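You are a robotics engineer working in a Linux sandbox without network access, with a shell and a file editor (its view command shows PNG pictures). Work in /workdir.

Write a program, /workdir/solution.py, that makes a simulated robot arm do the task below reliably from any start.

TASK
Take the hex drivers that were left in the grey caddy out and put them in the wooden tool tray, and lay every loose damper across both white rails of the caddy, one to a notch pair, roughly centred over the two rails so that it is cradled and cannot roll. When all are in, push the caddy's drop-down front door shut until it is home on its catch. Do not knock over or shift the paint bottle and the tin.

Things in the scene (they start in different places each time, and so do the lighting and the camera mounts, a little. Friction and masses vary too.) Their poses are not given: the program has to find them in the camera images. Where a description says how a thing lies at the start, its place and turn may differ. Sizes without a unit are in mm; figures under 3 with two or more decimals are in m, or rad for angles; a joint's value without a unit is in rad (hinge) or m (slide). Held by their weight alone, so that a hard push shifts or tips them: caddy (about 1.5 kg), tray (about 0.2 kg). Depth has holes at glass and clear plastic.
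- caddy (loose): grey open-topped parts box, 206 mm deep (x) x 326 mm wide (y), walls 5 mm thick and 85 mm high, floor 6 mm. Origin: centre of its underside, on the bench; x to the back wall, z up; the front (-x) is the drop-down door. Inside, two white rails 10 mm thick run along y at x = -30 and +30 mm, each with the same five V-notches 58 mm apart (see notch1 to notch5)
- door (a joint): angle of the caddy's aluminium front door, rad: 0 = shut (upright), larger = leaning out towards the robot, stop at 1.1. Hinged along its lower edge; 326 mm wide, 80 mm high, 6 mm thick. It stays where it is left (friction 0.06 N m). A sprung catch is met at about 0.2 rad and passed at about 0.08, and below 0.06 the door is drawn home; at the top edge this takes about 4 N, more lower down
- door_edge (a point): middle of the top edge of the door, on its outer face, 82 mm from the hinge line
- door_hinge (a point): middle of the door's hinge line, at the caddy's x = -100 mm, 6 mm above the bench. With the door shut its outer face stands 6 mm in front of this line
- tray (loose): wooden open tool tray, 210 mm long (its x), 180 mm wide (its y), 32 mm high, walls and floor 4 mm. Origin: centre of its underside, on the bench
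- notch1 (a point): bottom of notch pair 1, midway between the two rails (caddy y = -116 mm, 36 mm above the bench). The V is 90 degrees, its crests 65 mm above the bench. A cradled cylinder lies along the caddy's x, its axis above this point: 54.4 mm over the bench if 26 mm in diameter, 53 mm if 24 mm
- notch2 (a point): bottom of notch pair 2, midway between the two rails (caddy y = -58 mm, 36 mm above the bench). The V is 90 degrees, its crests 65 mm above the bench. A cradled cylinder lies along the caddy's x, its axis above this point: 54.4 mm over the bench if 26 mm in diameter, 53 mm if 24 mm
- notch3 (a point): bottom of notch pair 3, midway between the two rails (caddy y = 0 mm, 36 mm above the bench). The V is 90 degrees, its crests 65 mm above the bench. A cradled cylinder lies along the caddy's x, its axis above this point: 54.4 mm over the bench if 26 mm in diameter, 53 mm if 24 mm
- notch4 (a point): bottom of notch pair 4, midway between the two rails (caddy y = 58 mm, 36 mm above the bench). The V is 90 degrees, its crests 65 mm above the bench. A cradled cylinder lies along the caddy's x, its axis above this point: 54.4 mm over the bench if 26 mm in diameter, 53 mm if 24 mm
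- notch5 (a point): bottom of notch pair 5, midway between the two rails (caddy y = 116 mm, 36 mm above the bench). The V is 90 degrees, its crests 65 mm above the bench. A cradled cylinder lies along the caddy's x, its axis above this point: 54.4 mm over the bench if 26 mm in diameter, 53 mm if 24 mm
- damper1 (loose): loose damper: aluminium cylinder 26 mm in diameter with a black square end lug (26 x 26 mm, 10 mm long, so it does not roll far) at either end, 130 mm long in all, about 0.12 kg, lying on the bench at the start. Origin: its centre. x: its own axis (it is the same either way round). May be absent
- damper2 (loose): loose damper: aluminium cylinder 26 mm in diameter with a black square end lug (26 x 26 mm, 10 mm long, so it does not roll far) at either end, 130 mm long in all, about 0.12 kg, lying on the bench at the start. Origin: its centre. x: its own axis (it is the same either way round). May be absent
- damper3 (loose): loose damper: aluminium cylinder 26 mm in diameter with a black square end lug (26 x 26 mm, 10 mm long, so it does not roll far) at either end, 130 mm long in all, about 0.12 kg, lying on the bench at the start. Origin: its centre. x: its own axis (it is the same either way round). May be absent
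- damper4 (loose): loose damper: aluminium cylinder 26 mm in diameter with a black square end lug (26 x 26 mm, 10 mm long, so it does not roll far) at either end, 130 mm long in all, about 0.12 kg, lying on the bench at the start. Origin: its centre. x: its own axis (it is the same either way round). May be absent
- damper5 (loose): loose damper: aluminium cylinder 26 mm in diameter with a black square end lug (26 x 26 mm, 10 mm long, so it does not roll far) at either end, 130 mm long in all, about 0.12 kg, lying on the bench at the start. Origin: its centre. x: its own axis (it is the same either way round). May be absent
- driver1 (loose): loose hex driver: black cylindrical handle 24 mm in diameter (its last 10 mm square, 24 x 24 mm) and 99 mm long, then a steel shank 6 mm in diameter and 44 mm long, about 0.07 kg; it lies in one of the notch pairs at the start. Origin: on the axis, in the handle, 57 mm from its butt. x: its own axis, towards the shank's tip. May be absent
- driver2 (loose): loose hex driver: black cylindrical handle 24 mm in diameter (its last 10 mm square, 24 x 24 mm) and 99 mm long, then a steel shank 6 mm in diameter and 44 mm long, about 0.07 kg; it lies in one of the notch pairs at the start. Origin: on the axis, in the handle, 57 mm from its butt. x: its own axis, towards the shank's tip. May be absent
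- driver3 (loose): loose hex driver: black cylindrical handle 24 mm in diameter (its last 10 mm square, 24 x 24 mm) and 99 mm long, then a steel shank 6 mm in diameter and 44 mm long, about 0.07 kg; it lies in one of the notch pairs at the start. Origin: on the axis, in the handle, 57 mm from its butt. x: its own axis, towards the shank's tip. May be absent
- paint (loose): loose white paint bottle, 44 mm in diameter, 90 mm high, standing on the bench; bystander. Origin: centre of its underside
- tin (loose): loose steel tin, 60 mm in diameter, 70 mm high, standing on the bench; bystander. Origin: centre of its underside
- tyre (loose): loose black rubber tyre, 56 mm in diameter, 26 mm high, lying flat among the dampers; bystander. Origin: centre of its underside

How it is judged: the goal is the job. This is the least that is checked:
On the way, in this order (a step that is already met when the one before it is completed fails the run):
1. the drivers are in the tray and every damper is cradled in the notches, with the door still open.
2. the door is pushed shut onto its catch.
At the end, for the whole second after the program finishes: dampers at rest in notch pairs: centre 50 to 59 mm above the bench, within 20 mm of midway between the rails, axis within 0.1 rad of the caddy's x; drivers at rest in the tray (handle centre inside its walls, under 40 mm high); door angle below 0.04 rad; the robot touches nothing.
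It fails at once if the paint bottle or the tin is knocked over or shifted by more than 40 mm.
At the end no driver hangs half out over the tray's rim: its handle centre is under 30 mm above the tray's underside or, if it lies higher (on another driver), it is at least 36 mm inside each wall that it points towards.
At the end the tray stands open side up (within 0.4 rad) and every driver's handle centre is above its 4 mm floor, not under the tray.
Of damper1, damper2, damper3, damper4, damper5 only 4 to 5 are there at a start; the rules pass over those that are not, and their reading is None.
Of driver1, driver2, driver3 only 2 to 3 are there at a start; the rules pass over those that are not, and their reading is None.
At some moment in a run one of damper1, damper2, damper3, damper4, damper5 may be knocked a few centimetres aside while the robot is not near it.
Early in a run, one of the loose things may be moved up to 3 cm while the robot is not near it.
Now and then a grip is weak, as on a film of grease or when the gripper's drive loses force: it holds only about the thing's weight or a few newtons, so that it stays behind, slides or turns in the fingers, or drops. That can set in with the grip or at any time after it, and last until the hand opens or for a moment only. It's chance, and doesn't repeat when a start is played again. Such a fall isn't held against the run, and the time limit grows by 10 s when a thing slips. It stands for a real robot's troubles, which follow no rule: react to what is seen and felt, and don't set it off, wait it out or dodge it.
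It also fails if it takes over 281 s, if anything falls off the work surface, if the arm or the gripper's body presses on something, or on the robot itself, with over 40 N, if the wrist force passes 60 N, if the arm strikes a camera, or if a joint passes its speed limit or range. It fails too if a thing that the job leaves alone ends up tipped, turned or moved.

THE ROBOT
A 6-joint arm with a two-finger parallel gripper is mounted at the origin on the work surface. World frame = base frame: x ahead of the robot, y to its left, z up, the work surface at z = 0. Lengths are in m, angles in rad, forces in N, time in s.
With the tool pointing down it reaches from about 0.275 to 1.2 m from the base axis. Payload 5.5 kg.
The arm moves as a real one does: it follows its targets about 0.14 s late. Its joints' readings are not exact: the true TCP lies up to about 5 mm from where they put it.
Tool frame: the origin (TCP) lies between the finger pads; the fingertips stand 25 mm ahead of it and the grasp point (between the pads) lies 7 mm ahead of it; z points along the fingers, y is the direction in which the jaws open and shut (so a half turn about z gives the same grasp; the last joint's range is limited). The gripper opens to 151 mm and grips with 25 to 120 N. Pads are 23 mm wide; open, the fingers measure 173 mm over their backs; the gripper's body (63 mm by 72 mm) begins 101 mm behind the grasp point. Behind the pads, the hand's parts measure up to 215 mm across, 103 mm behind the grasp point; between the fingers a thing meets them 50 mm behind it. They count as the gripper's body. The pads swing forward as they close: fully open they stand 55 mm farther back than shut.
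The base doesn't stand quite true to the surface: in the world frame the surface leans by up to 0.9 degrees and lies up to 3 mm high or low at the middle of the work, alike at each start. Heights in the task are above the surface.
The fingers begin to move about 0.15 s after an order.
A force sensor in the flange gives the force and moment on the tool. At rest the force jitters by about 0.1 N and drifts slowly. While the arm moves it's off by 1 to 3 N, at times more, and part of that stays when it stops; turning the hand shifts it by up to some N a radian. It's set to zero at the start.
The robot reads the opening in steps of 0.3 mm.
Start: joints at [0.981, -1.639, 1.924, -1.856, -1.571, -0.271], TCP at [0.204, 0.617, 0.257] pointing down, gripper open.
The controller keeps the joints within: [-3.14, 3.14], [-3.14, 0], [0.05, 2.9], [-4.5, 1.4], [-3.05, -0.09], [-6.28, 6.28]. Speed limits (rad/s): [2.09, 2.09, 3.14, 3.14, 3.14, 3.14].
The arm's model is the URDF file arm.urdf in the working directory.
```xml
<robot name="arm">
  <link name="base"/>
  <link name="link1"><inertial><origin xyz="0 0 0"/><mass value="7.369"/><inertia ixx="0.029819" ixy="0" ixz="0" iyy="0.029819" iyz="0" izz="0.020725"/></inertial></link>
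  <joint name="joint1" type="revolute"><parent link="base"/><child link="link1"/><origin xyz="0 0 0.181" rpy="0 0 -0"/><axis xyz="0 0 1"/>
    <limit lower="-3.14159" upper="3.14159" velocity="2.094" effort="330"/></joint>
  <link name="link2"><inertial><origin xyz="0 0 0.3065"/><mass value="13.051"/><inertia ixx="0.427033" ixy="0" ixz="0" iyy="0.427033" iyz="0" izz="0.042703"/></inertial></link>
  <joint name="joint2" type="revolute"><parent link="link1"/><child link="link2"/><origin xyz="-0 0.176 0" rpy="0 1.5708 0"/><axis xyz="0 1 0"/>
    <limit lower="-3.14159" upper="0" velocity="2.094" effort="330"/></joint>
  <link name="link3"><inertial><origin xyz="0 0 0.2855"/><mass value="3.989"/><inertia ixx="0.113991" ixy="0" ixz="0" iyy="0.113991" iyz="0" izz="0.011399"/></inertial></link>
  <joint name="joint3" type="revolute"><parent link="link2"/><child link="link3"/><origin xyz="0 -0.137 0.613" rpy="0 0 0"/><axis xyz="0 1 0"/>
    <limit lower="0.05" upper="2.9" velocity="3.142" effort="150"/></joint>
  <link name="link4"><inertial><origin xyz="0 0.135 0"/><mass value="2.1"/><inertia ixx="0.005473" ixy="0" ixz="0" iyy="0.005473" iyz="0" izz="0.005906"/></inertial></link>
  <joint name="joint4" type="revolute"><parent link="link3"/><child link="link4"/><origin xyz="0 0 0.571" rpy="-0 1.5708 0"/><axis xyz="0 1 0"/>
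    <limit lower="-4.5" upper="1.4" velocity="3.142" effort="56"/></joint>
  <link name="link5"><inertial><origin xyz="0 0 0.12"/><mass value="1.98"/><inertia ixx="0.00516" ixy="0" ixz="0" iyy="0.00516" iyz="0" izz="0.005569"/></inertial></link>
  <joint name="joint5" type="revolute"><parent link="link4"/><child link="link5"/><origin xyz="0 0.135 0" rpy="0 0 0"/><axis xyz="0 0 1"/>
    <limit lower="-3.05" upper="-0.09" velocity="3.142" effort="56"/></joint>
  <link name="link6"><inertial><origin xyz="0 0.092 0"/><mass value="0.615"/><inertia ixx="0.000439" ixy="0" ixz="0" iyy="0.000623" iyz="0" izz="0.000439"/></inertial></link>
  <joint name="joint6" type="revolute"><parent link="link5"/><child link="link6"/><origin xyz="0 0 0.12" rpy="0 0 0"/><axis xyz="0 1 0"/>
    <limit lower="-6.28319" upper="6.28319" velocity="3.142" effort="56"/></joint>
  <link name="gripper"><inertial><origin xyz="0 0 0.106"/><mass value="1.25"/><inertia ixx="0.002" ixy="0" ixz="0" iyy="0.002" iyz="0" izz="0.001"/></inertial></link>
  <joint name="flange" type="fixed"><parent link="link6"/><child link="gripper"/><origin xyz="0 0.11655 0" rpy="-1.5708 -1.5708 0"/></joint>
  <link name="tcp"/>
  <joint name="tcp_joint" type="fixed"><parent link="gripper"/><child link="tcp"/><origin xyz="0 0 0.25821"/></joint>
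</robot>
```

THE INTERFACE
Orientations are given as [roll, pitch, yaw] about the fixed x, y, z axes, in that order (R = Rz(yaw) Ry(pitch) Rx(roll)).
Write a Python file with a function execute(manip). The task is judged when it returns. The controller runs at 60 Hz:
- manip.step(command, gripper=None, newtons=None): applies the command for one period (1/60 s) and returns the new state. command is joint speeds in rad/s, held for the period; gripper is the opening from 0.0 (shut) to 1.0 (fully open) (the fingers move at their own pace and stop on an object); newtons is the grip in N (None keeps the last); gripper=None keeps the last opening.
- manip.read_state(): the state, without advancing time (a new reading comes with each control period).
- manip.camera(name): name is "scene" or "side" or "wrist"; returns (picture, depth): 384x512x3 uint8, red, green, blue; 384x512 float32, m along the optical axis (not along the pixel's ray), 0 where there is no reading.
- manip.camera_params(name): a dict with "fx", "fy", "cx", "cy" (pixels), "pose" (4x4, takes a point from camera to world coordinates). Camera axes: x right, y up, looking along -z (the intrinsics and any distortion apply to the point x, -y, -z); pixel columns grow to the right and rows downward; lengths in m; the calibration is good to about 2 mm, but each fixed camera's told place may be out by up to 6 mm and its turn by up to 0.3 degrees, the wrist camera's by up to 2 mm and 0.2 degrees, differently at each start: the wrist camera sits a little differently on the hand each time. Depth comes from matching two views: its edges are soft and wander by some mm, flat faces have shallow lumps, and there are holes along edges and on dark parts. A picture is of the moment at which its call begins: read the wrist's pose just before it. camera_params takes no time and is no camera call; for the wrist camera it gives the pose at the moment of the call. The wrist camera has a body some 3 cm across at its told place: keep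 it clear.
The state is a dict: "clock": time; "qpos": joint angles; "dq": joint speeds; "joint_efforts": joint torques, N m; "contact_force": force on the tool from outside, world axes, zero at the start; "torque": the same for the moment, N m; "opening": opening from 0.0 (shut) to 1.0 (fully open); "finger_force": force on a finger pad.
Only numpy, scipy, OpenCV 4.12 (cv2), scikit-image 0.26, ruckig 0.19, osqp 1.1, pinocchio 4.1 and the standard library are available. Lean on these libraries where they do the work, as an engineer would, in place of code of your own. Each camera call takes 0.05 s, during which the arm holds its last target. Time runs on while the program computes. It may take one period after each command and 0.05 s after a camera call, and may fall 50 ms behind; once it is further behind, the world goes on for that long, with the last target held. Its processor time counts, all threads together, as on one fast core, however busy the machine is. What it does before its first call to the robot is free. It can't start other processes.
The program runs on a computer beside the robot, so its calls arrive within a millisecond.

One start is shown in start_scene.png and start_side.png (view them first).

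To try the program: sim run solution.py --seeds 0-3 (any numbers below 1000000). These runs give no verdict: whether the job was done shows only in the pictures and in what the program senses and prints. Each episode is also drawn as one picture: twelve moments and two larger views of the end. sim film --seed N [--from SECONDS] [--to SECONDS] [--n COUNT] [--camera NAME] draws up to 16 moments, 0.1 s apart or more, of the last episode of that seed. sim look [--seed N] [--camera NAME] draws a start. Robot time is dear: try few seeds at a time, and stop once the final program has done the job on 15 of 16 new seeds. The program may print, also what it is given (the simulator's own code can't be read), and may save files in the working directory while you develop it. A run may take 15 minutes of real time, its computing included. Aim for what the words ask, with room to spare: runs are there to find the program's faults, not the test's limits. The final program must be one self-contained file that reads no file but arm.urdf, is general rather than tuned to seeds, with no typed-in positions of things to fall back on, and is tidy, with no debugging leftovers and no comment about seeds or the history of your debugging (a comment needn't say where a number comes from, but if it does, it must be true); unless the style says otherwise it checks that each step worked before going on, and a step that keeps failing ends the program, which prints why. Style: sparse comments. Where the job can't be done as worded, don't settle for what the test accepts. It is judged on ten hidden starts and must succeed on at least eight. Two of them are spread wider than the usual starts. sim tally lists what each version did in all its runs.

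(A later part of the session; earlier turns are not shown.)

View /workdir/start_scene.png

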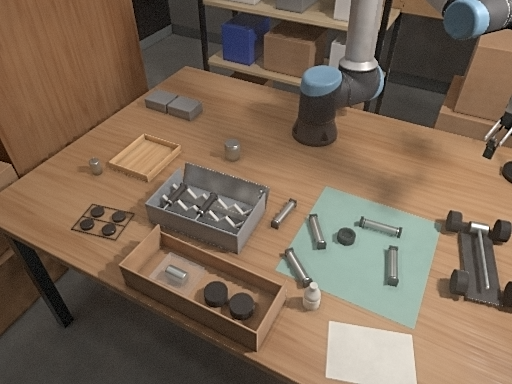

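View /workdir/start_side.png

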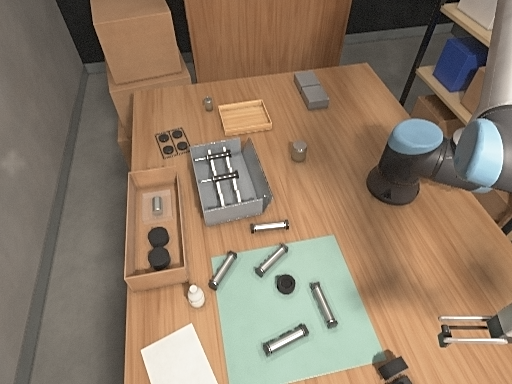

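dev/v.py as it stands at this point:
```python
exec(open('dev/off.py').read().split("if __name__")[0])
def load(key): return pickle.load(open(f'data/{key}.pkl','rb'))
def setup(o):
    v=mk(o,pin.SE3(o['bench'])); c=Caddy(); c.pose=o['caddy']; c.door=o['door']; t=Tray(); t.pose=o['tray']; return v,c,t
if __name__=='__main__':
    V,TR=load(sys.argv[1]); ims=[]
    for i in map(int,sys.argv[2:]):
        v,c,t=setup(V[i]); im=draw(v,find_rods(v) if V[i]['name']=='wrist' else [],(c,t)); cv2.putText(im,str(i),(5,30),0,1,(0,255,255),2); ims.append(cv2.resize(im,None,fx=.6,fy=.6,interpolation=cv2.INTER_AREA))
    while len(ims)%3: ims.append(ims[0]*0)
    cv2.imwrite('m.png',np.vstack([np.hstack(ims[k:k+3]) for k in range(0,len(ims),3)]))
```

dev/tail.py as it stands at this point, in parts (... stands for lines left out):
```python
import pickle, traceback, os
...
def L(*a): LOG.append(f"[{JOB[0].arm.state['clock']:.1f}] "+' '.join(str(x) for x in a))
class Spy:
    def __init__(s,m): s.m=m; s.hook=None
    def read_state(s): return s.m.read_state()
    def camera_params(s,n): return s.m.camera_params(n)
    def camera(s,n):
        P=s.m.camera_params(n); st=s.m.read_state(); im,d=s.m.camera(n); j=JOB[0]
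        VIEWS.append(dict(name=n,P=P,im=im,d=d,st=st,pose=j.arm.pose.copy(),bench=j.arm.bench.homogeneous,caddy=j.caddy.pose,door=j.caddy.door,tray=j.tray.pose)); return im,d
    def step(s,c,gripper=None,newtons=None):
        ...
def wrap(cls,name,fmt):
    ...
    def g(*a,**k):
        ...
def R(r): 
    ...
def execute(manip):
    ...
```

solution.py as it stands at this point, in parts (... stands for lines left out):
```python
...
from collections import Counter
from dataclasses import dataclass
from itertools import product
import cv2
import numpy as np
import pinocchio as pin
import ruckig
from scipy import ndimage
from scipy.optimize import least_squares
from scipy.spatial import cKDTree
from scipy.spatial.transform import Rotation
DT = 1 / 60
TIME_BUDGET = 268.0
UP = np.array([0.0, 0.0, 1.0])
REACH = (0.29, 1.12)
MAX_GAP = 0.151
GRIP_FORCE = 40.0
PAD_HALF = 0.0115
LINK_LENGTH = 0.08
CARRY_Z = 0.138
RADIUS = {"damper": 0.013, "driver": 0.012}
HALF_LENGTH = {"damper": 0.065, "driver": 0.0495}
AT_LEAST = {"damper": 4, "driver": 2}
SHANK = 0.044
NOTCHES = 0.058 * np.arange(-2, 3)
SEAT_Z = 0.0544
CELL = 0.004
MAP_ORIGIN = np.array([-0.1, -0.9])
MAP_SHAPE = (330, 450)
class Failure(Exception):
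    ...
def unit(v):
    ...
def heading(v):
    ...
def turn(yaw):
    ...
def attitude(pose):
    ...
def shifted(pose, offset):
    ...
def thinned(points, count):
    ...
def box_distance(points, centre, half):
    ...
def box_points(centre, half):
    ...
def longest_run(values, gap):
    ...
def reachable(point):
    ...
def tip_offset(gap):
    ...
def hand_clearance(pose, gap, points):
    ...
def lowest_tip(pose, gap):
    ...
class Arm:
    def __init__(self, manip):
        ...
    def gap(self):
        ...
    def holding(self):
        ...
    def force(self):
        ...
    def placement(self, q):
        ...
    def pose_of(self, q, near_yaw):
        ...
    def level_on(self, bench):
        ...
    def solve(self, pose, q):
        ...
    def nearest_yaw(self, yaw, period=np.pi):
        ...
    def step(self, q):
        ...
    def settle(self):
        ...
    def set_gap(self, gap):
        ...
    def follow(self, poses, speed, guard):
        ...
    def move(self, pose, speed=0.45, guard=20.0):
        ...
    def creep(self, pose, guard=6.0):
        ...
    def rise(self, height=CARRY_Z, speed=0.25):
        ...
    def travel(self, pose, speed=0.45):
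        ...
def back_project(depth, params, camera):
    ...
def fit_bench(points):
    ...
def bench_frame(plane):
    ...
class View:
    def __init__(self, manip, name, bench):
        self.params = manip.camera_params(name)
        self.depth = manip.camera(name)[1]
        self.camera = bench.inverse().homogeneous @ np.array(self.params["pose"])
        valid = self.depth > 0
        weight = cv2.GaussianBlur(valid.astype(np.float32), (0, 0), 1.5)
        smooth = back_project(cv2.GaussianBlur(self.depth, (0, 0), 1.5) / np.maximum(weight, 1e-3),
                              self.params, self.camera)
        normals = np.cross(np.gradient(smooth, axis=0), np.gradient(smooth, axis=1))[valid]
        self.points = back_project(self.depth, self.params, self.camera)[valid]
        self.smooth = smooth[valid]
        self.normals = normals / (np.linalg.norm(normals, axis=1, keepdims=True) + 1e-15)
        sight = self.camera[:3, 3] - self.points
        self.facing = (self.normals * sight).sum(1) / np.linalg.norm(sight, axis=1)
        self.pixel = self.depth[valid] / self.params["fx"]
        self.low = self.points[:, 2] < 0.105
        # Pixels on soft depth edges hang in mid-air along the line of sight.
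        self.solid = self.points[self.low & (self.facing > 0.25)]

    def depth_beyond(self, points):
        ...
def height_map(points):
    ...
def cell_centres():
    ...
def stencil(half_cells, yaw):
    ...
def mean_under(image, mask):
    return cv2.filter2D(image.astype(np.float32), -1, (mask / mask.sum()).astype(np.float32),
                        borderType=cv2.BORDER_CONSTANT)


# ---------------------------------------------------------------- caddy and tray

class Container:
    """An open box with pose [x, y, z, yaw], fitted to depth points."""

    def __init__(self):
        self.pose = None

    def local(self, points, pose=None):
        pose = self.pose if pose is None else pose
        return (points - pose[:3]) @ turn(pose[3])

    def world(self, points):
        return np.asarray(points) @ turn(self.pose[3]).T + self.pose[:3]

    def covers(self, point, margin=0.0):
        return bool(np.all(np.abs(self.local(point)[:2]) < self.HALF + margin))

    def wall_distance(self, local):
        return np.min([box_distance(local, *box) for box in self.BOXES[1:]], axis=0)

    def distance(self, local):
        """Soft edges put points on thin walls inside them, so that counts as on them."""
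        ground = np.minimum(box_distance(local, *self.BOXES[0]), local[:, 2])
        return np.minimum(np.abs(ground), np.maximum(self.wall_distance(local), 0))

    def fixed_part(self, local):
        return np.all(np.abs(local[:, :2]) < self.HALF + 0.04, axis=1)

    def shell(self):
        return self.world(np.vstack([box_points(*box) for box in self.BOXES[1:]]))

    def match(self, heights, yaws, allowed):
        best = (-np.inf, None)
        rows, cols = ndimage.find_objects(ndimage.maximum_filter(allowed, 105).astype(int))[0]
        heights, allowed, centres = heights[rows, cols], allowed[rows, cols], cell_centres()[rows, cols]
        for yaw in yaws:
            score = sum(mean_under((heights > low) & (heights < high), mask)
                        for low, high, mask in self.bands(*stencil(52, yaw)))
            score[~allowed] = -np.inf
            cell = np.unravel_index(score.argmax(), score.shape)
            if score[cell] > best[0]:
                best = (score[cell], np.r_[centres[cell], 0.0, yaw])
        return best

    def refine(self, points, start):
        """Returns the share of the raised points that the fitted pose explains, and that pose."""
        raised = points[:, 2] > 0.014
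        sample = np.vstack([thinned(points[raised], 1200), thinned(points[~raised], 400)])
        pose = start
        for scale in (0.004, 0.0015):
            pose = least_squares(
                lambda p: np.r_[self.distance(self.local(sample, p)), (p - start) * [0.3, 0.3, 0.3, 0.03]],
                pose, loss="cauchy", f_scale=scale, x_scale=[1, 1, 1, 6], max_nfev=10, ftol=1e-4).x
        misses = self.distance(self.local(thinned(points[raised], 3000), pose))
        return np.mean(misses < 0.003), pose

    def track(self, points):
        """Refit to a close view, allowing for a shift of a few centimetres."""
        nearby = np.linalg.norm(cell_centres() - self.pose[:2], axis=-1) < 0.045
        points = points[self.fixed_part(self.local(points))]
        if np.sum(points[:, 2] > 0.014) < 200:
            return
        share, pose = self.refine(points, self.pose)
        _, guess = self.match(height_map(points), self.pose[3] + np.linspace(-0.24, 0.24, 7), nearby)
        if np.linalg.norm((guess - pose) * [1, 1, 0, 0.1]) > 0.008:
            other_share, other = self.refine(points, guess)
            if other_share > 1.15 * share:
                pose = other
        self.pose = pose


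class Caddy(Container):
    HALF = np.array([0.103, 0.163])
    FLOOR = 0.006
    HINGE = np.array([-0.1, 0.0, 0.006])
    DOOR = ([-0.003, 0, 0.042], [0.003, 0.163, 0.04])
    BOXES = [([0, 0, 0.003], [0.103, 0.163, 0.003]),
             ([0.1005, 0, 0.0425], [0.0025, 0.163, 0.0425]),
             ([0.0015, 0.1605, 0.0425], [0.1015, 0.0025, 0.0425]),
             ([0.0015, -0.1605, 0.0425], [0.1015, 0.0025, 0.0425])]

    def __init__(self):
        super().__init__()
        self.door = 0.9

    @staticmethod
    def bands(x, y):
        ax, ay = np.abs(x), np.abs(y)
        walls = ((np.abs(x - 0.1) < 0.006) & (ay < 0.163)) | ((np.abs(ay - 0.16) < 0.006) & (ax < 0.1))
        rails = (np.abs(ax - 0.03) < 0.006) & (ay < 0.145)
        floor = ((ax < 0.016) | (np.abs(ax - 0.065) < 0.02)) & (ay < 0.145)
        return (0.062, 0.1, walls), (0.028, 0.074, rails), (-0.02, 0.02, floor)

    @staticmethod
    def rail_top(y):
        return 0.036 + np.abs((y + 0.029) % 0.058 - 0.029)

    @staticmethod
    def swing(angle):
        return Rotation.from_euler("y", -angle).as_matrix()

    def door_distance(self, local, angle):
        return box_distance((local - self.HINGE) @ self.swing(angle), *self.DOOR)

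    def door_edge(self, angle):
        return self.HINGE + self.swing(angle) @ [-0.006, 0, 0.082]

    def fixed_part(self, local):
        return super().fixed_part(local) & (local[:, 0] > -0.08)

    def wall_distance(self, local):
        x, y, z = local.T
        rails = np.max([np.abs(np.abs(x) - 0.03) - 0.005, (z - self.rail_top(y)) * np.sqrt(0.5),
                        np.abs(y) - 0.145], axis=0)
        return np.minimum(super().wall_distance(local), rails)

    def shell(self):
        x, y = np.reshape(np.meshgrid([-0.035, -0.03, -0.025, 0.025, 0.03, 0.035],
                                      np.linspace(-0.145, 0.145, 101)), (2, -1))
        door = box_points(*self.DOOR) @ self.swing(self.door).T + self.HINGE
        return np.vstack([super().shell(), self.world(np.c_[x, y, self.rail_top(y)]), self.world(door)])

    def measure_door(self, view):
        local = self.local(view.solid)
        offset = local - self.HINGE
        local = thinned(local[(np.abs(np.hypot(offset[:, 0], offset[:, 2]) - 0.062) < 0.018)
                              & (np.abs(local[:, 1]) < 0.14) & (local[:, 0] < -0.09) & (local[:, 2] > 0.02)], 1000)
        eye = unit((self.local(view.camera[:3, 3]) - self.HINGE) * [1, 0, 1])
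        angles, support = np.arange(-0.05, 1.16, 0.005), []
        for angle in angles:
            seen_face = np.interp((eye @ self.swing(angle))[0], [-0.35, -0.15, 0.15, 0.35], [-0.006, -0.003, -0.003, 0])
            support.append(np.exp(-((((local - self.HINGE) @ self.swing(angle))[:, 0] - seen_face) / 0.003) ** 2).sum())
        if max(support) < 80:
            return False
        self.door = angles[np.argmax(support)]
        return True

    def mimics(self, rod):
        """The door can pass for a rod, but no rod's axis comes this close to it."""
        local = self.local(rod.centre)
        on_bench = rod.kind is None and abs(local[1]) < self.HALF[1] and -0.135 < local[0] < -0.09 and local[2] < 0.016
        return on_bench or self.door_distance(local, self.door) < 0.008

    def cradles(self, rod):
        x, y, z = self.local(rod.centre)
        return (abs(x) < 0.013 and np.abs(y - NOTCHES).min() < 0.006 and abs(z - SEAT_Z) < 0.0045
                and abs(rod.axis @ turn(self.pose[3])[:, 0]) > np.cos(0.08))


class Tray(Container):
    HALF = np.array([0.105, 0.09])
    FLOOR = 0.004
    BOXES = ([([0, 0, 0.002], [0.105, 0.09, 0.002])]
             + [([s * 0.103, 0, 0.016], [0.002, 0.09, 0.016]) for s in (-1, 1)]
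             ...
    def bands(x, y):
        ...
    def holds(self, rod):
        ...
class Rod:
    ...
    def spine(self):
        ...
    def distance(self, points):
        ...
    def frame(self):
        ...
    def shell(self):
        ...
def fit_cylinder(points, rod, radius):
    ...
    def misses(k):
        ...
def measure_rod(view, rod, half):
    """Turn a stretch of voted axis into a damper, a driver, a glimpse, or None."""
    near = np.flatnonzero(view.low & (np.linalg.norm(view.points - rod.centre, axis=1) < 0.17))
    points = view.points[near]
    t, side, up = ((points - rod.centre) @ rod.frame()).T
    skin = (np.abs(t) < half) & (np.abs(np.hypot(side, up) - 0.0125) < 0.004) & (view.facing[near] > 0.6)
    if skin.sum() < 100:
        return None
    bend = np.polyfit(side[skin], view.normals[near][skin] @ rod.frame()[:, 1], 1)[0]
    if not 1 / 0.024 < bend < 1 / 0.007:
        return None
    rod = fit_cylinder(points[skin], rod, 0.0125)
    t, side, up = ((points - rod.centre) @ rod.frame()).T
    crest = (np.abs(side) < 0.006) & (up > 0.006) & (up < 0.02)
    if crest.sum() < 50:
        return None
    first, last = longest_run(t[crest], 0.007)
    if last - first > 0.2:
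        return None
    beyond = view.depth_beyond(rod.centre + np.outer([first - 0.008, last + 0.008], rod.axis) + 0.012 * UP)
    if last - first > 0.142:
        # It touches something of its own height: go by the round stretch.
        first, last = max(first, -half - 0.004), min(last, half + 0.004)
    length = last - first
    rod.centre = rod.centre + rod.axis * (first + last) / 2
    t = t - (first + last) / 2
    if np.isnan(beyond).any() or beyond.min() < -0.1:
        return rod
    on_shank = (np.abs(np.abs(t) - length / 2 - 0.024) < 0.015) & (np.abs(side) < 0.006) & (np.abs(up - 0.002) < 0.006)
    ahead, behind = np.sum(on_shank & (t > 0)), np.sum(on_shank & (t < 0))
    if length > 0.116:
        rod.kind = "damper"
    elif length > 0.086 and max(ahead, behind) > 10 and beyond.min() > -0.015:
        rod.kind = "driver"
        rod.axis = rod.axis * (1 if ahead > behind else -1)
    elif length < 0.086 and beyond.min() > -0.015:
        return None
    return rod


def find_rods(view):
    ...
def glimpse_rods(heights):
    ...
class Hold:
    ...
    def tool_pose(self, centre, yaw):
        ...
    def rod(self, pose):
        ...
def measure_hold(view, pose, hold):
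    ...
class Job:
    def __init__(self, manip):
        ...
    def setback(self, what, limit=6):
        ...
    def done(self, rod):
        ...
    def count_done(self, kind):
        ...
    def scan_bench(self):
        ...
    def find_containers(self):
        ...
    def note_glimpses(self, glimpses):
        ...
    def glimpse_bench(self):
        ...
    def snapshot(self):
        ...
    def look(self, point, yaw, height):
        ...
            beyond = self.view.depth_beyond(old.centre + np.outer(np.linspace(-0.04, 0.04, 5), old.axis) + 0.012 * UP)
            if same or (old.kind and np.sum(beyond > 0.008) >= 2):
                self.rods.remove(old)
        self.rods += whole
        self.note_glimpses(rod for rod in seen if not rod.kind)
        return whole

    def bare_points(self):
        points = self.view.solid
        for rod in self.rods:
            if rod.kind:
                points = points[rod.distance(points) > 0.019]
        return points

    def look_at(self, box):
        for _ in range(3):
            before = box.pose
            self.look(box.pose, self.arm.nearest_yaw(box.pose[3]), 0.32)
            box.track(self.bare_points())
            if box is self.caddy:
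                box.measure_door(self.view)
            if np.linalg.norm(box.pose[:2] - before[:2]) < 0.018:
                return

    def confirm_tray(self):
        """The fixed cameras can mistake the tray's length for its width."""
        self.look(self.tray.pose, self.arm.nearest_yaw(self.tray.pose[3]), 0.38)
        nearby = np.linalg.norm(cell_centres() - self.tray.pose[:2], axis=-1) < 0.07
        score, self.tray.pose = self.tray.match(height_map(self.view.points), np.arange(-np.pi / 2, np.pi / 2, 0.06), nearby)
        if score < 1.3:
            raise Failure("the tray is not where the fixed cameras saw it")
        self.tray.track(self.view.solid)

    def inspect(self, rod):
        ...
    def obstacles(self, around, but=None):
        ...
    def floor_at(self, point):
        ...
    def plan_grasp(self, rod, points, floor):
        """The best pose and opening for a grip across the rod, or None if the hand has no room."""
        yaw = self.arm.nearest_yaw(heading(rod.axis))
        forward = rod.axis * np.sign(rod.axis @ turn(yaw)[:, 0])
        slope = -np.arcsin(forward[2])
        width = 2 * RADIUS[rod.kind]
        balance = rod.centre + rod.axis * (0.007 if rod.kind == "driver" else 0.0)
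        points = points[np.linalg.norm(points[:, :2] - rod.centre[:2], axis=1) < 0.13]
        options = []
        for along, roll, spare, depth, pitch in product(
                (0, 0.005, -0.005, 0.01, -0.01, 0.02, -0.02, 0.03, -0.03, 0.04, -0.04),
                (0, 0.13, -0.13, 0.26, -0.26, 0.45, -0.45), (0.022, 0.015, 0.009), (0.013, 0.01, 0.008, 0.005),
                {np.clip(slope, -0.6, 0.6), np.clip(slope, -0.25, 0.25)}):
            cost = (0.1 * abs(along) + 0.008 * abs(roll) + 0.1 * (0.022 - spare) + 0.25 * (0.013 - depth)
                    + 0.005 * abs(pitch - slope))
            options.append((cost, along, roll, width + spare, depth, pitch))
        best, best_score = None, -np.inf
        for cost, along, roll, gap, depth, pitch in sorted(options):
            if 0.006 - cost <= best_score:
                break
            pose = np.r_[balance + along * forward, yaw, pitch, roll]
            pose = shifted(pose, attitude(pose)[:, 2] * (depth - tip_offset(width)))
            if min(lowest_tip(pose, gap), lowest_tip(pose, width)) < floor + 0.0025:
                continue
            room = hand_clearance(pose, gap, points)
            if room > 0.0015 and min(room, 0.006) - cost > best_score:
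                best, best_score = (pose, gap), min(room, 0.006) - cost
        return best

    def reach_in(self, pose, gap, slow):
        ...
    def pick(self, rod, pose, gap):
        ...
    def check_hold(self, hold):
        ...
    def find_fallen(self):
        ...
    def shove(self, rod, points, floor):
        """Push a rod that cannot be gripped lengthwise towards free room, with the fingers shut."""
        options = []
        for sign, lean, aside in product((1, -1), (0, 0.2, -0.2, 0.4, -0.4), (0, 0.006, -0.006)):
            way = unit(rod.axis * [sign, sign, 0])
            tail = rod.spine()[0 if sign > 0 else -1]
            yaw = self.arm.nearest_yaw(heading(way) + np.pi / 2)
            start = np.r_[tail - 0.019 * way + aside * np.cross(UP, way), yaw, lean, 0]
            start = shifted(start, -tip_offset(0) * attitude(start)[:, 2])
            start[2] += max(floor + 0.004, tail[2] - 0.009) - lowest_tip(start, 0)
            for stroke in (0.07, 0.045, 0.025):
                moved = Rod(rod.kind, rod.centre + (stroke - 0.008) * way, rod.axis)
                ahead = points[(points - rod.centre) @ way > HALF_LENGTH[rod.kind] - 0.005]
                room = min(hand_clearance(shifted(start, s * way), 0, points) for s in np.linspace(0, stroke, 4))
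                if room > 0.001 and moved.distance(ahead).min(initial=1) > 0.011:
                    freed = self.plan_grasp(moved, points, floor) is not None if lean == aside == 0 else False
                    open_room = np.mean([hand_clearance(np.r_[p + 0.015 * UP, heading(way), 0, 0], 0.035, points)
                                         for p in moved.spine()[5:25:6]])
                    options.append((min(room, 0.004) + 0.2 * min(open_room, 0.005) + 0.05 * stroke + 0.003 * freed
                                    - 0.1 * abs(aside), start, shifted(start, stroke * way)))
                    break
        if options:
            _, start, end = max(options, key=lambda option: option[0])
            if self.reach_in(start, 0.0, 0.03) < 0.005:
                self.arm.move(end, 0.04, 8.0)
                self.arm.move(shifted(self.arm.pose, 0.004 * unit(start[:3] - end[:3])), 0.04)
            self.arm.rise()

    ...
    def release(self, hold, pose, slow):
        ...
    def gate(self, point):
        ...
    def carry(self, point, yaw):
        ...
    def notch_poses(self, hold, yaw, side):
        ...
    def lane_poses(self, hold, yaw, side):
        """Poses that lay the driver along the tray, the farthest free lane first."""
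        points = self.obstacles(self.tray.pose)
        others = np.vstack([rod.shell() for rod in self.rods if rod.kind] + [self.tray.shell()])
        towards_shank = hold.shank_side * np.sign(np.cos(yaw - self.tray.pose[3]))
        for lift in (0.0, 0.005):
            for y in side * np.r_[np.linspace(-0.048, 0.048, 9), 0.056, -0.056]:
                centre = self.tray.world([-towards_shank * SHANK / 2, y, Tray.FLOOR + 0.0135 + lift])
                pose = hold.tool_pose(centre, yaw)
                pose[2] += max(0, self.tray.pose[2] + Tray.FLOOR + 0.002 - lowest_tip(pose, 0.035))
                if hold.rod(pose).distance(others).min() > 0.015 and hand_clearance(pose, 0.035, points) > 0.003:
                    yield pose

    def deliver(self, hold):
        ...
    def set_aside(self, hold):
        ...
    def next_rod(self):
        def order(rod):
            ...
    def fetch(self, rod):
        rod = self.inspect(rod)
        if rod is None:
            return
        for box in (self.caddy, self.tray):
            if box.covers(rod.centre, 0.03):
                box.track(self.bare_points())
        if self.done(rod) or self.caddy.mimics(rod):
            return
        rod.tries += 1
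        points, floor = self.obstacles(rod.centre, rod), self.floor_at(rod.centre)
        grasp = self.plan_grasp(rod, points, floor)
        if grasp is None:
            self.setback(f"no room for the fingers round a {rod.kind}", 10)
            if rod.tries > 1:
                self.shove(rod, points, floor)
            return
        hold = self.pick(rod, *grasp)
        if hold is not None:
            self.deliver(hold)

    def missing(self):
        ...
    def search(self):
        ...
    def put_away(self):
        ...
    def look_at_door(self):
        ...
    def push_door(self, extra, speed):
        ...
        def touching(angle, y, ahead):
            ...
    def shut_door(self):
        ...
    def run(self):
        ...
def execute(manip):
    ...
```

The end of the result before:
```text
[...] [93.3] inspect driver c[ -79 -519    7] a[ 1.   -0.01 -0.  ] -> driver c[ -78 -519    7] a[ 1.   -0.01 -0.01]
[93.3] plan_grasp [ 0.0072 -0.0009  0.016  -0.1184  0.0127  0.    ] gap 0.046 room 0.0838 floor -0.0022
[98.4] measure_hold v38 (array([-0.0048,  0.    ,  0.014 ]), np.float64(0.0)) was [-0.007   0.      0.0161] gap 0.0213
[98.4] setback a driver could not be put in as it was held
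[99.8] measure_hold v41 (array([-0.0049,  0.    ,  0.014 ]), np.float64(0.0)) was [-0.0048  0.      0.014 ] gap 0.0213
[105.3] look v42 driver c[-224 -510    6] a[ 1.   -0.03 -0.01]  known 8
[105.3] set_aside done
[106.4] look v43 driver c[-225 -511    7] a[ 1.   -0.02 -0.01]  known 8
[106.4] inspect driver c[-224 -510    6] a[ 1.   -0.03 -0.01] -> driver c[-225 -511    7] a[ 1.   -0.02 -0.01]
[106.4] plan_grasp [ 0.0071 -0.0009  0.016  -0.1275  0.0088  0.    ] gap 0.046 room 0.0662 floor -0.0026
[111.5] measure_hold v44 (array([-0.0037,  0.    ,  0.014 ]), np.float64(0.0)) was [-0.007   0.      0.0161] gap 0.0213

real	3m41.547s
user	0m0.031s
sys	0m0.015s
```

```bash
cd /workdir; cat > dev/t3.py <<'E'
exec(open('dev/v.py').read().split("if __name__=='__main__':\n    V")[0])
ims=[]
for key,i in [a.split(':') for a in sys.argv[1:]]:
    V,_=load(key); v,c,t=setup(V[int(i)]); rods=find_rods(v); p=v.solid
    for r in rods: p=p[r.distance(p)>0.019]
    c.track(p); c.measure_door(v); print(key,i,c.pose,c.door,c.local(v.camera[:3,3]))
    l=c.local(v.solid); l=l[abs(l[:,1])<0.14]
    im=np.full((420,1000,3),255,np.uint8)
    def px(l): return np.clip(390-l[:,2]*4000,0,419).astype(int),np.clip(l[:,0]*4000+560,0,999).astype(int)
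    im[px(l)]=0
    s=c.local(c.shell()); s=s[abs(s[:,1])<0.14]
    for r,k in zip(*px(s)): cv2.circle(im,(int(k),int(r)),1,(0,0,255),-1)
    ims.append(im)
cv2.imwrite('m.png',np.vstack([np.hstack(ims[k:k+2]) for k in range(0,len(ims),2)]))
E
python dev/t3.py 8993:39 8993:40 8967:44 8967:45 8967:43 7312:3
```

View /workdir/m.png

```text
8993 39 [ 0.6231 -0.1507  0.0049  0.0886] -2.7755575615628914e-17 [-0.1407 -0.0135  0.4523]
8993 40 [ 0.6232 -0.1515  0.0058  0.0968] -0.030000000000000013 [-0.0557 -0.0111  0.5115]
8967 44 [ 0.6297 -0.0824  0.0004  0.0167] -2.7755575615628914e-17 [-0.1406 -0.0123  0.4569]
8967 45 [ 0.6305 -0.0832  0.001   0.0178] -0.025000000000000015 [-0.0565 -0.0115  0.5162]
8967 43 [ 0.6294 -0.0823  0.0004  0.0177] 0.1249999999999999 [-0.1476 -0.0146  0.4569]
7312 3 [ 0.6193 -0.1157  0.001  -0.1004] 0.6849999999999996 [0.0587 0.0092 0.5163]
```

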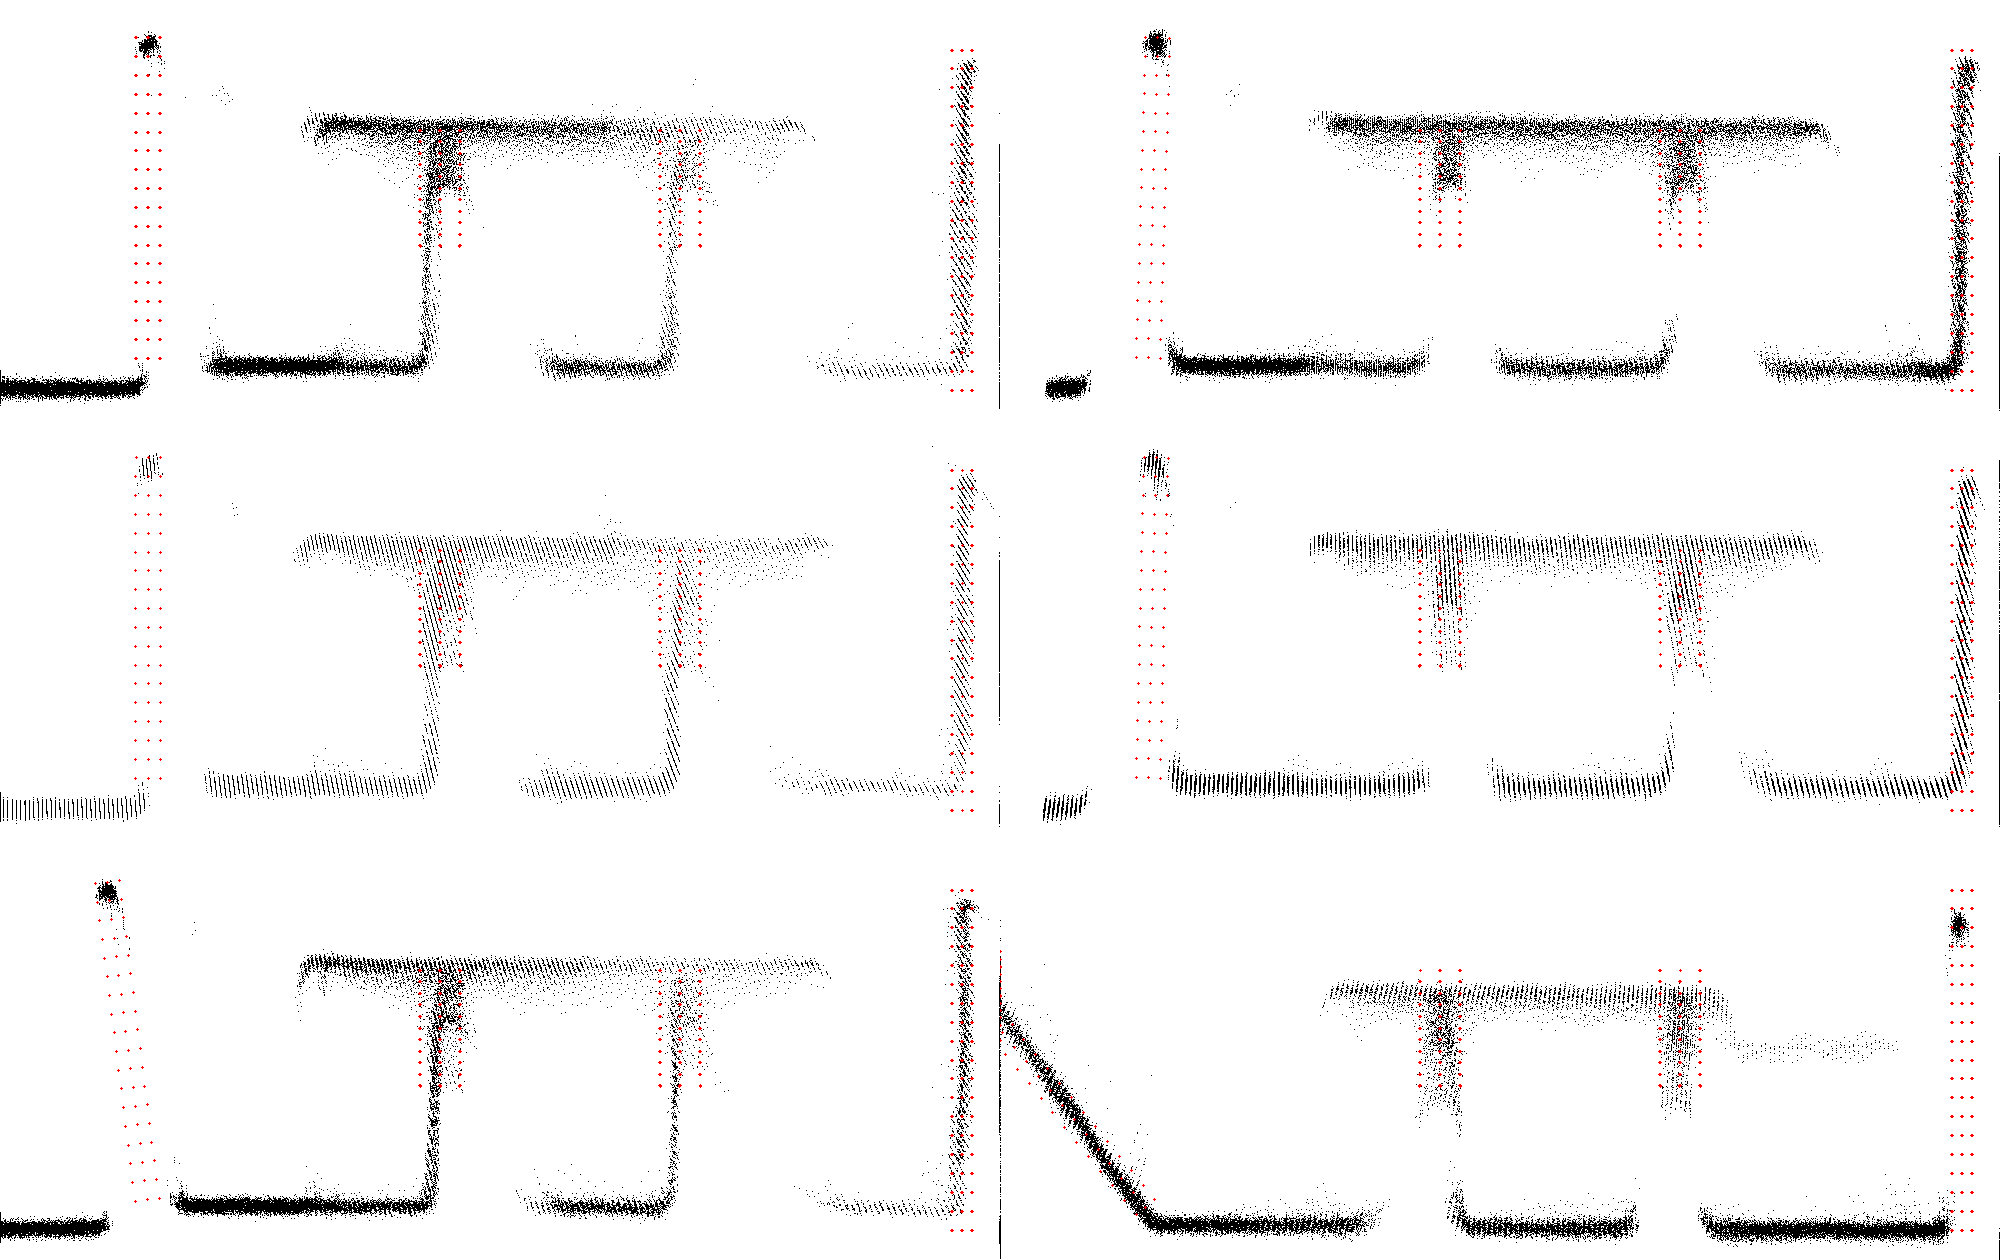

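```bash
cd /workdir; python - <<'E'
exec(open('dev/ed.py').read())
rep('''        self.solid = self.points[self.low & (self.facing > 0.25)]
''','''        solid = self.low & (self.facing > 0.25)
        self.solid, self.solid_normals = self.points[solid], self.normals[solid]
''')
rep('''        """Soft edges put points on thin walls inside them, so that counts as on them."""
        ground = np.minimum(box_distance(local, *self.BOXES[0]), local[:, 2])
''','''        """Distance to the floor or the bench, or from outside to the walls."""
        ground = local[:, 2] - self.FLOOR * np.all(np.abs(local[:, :2]) < self.HALF, axis=1)
''')
rep('''    BOXES = [([0, 0, 0.003], [0.103, 0.163, 0.003]),
             ([0.1005''','''    WALLS = [([0.1005''')
rep('''    BOXES = ([([0, 0, 0.002], [0.105, 0.09, 0.002])]
             + [([s''','''    WALLS = ([([s''')
rep("for box in self.BOXES[1:]], axis=0)","for box in self.WALLS], axis=0)")
rep("for box in self.BOXES[1:]]))","for box in self.WALLS]))")
rep('''        local = self.local(view.solid)
''','''        local = self.local(view.solid - 0.003 * view.solid_normals)
''')
rep("- 0.062) < 0.018)","- 0.065) < 0.02)")
rep('''        eye = unit((self.local(view.camera[:3, 3]) - self.HINGE) * [1, 0, 1])
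        angles, support = np.arange(-0.05, 1.16, 0.005), []
        for angle in angles:
            seen_face = np.interp((eye @ self.swing(angle))[0], [-0.35, -0.15, 0.15, 0.35], [-0.006, -0.003, -0.003, 0])
            support.append(np.exp(-((((local - self.HINGE) @ self.swing(angle))[:, 0] - seen_face) / 0.003) ** 2).sum())
''','''        angles = np.arange(-0.05, 1.16, 0.005)
        off_middle = np.array([(local - self.HINGE) @ self.swing(angle)[:, 0] + 0.003 for angle in angles])
        support = np.exp(-(off_middle / 0.003) ** 2).sum(1)
''')
rep('''    def bare_points(self):
        points = self.view.solid
''','''    def wall_points(self):
        """The last view without the rods, with upright faces moved in to the middle of their walls."""
        points = self.view.solid - self.view.solid_normals * [0.0025, 0.0025, 0]
''')
s=s.replace("bare_points","wall_points")
rep("self.tray.track(self.view.solid)","self.tray.track(self.wall_points())")
rep("ahead, behind = np.sum(on_shank & (t > 0)), np.sum(on_shank & (t < 0))","ahead, behind = (len(np.unique(np.floor(t[on_shank & (sign * t > 0)] / 0.003))) for sign in (1, -1))")
rep("max(ahead, behind) > 10 and","max(ahead, behind) > 4 and")
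rep('''        for lift in (0.0, 0.005):
            for y in side * np.r_[np.linspace(-0.048, 0.048, 9), 0.056, -0.056]:
                centre = self.tray.world([-towards_shank * SHANK / 2, y, Tray.FLOOR + 0.0135 + lift])
                pose = hold.tool_pose(centre, yaw)
                pose[2] += max(0, self.tray.pose[2] + Tray.FLOOR + 0.002 - lowest_tip(pose, 0.035))
                if hold.rod(pose).distance(others).min() > 0.015 and hand_clearance(pose, 0.035, points) > 0.003:
                    yield pose
''','''        lanes = np.r_[np.arange(-0.052, -0.03, 0.004), sorted(np.arange(-0.028, 0.03, 0.004), key=abs),
                      np.arange(0.052, 0.03, -0.004), -0.064, 0.064]
        for lift, y in product((0.0, 0.008, 0.016, 0.028), side * lanes):
            pose = hold.tool_pose(self.tray.world([-towards_shank * SHANK / 2, y, Tray.FLOOR + 0.014]), yaw)
            if hold.rod(pose).distance(others).min() > 0.014:
                pose[2] += max(lift, self.tray.pose[2] + Tray.FLOOR + 0.002 - lowest_tip(pose, 0.035))
                if hand_clearance(pose, 0.035, points) > 0.003:
                    yield pose
''')
rep('''        options = []
        for along, roll, spare, depth, pitch in product(
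                (0, 0.005, -0.005, 0.01, -0.01, 0.02, -0.02, 0.03, -0.03, 0.04, -0.04),
                (0, 0.13''','''        # A grip far from the middle costs a second one, so it is left until the other rods are gone.
        spots = [0, 0.005, -0.005, 0.01, -0.01] + [0.02, -0.02, 0.03, -0.03, 0.04, -0.04] * (rod.tries > 1)
        options = []
        for along, roll, spare, depth, pitch in product(
                spots, (0, 0.13''')
rep("+ 0.005 * abs(pitch - slope))","+ 0.005 * abs(pitch - slope) + 0.004 * (abs(along) > 0.015))")
rep('''            self.setback(f"no room for the fingers round a {rod.kind}", 10)
            if rod.tries > 1:
''','''            if rod.tries > 1:
                self.setback(f"no room for the fingers round a {rod.kind}", 8)
''')
E
python - <<'E'
s=open('/workdir/dev/tail.py').read()
s=s.replace("im=im,d=d,","im=cv2.imencode('.jpg',im)[1],d=np.clip(d*2e4,0,65535).astype(np.uint16),")
open('/workdir/dev/tail.py','w').write(s)
s=open('/workdir/dev/v.py').read()
s=s.replace("def load(key): return pickle.load(open(f'data/{key}.pkl','rb'))","""def load(key):
    V,T=pickle.load(open(f'data/{key}.pkl','rb'))
    for o in V:
        if o['d'].dtype==np.uint16: o['d']=(o['d']/2e4).astype(np.float32); o['im']=cv2.imdecode(o['im'],1)
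    return V,T""")
open('/workdir/dev/v.py','w').write(s)
E
sed -i 's/p=v.solid$/p=v.solid-v.solid_normals*[.0025,.0025,0]/' dev/t3.py
python dev/t3.py 8993:39 8993:40 8967:44 8967:45 8967:43 7312:3;  python dev/v.py 7312 2 7 11 23 17 30; cp m.png m2.png; python dev/t3.py 8993:39 8993:40 8967:44 8967:45 8967:43 7312:3 >/dev/null
```

View /workdir/m.png

View /workdir/m2.png

```text
8993 39 [ 0.6236 -0.1506  0.0048  0.1007] -0.005000000000000025 [-0.1413 -0.0118  0.4525]
8993 40 [ 0.625  -0.1511  0.0057  0.0934] 0.00499999999999997 [-0.0575 -0.0115  0.5116]
8967 44 [ 0.631  -0.0822  0.0004  0.0209] 0.00499999999999997 [-0.142  -0.0118  0.4569]
8967 45 [ 0.6326 -0.0832  0.0009  0.0192] 0.014999999999999972 [-0.0586 -0.0113  0.5164]
8967 43 [ 0.6307 -0.0827  0.0003  0.0216] 0.1499999999999999 [-0.149  -0.0135  0.4569]
7312 3 [ 0.619  -0.116  -0.0048 -0.0948] 0.6249999999999997 [0.0591 0.0092 0.5222]
```

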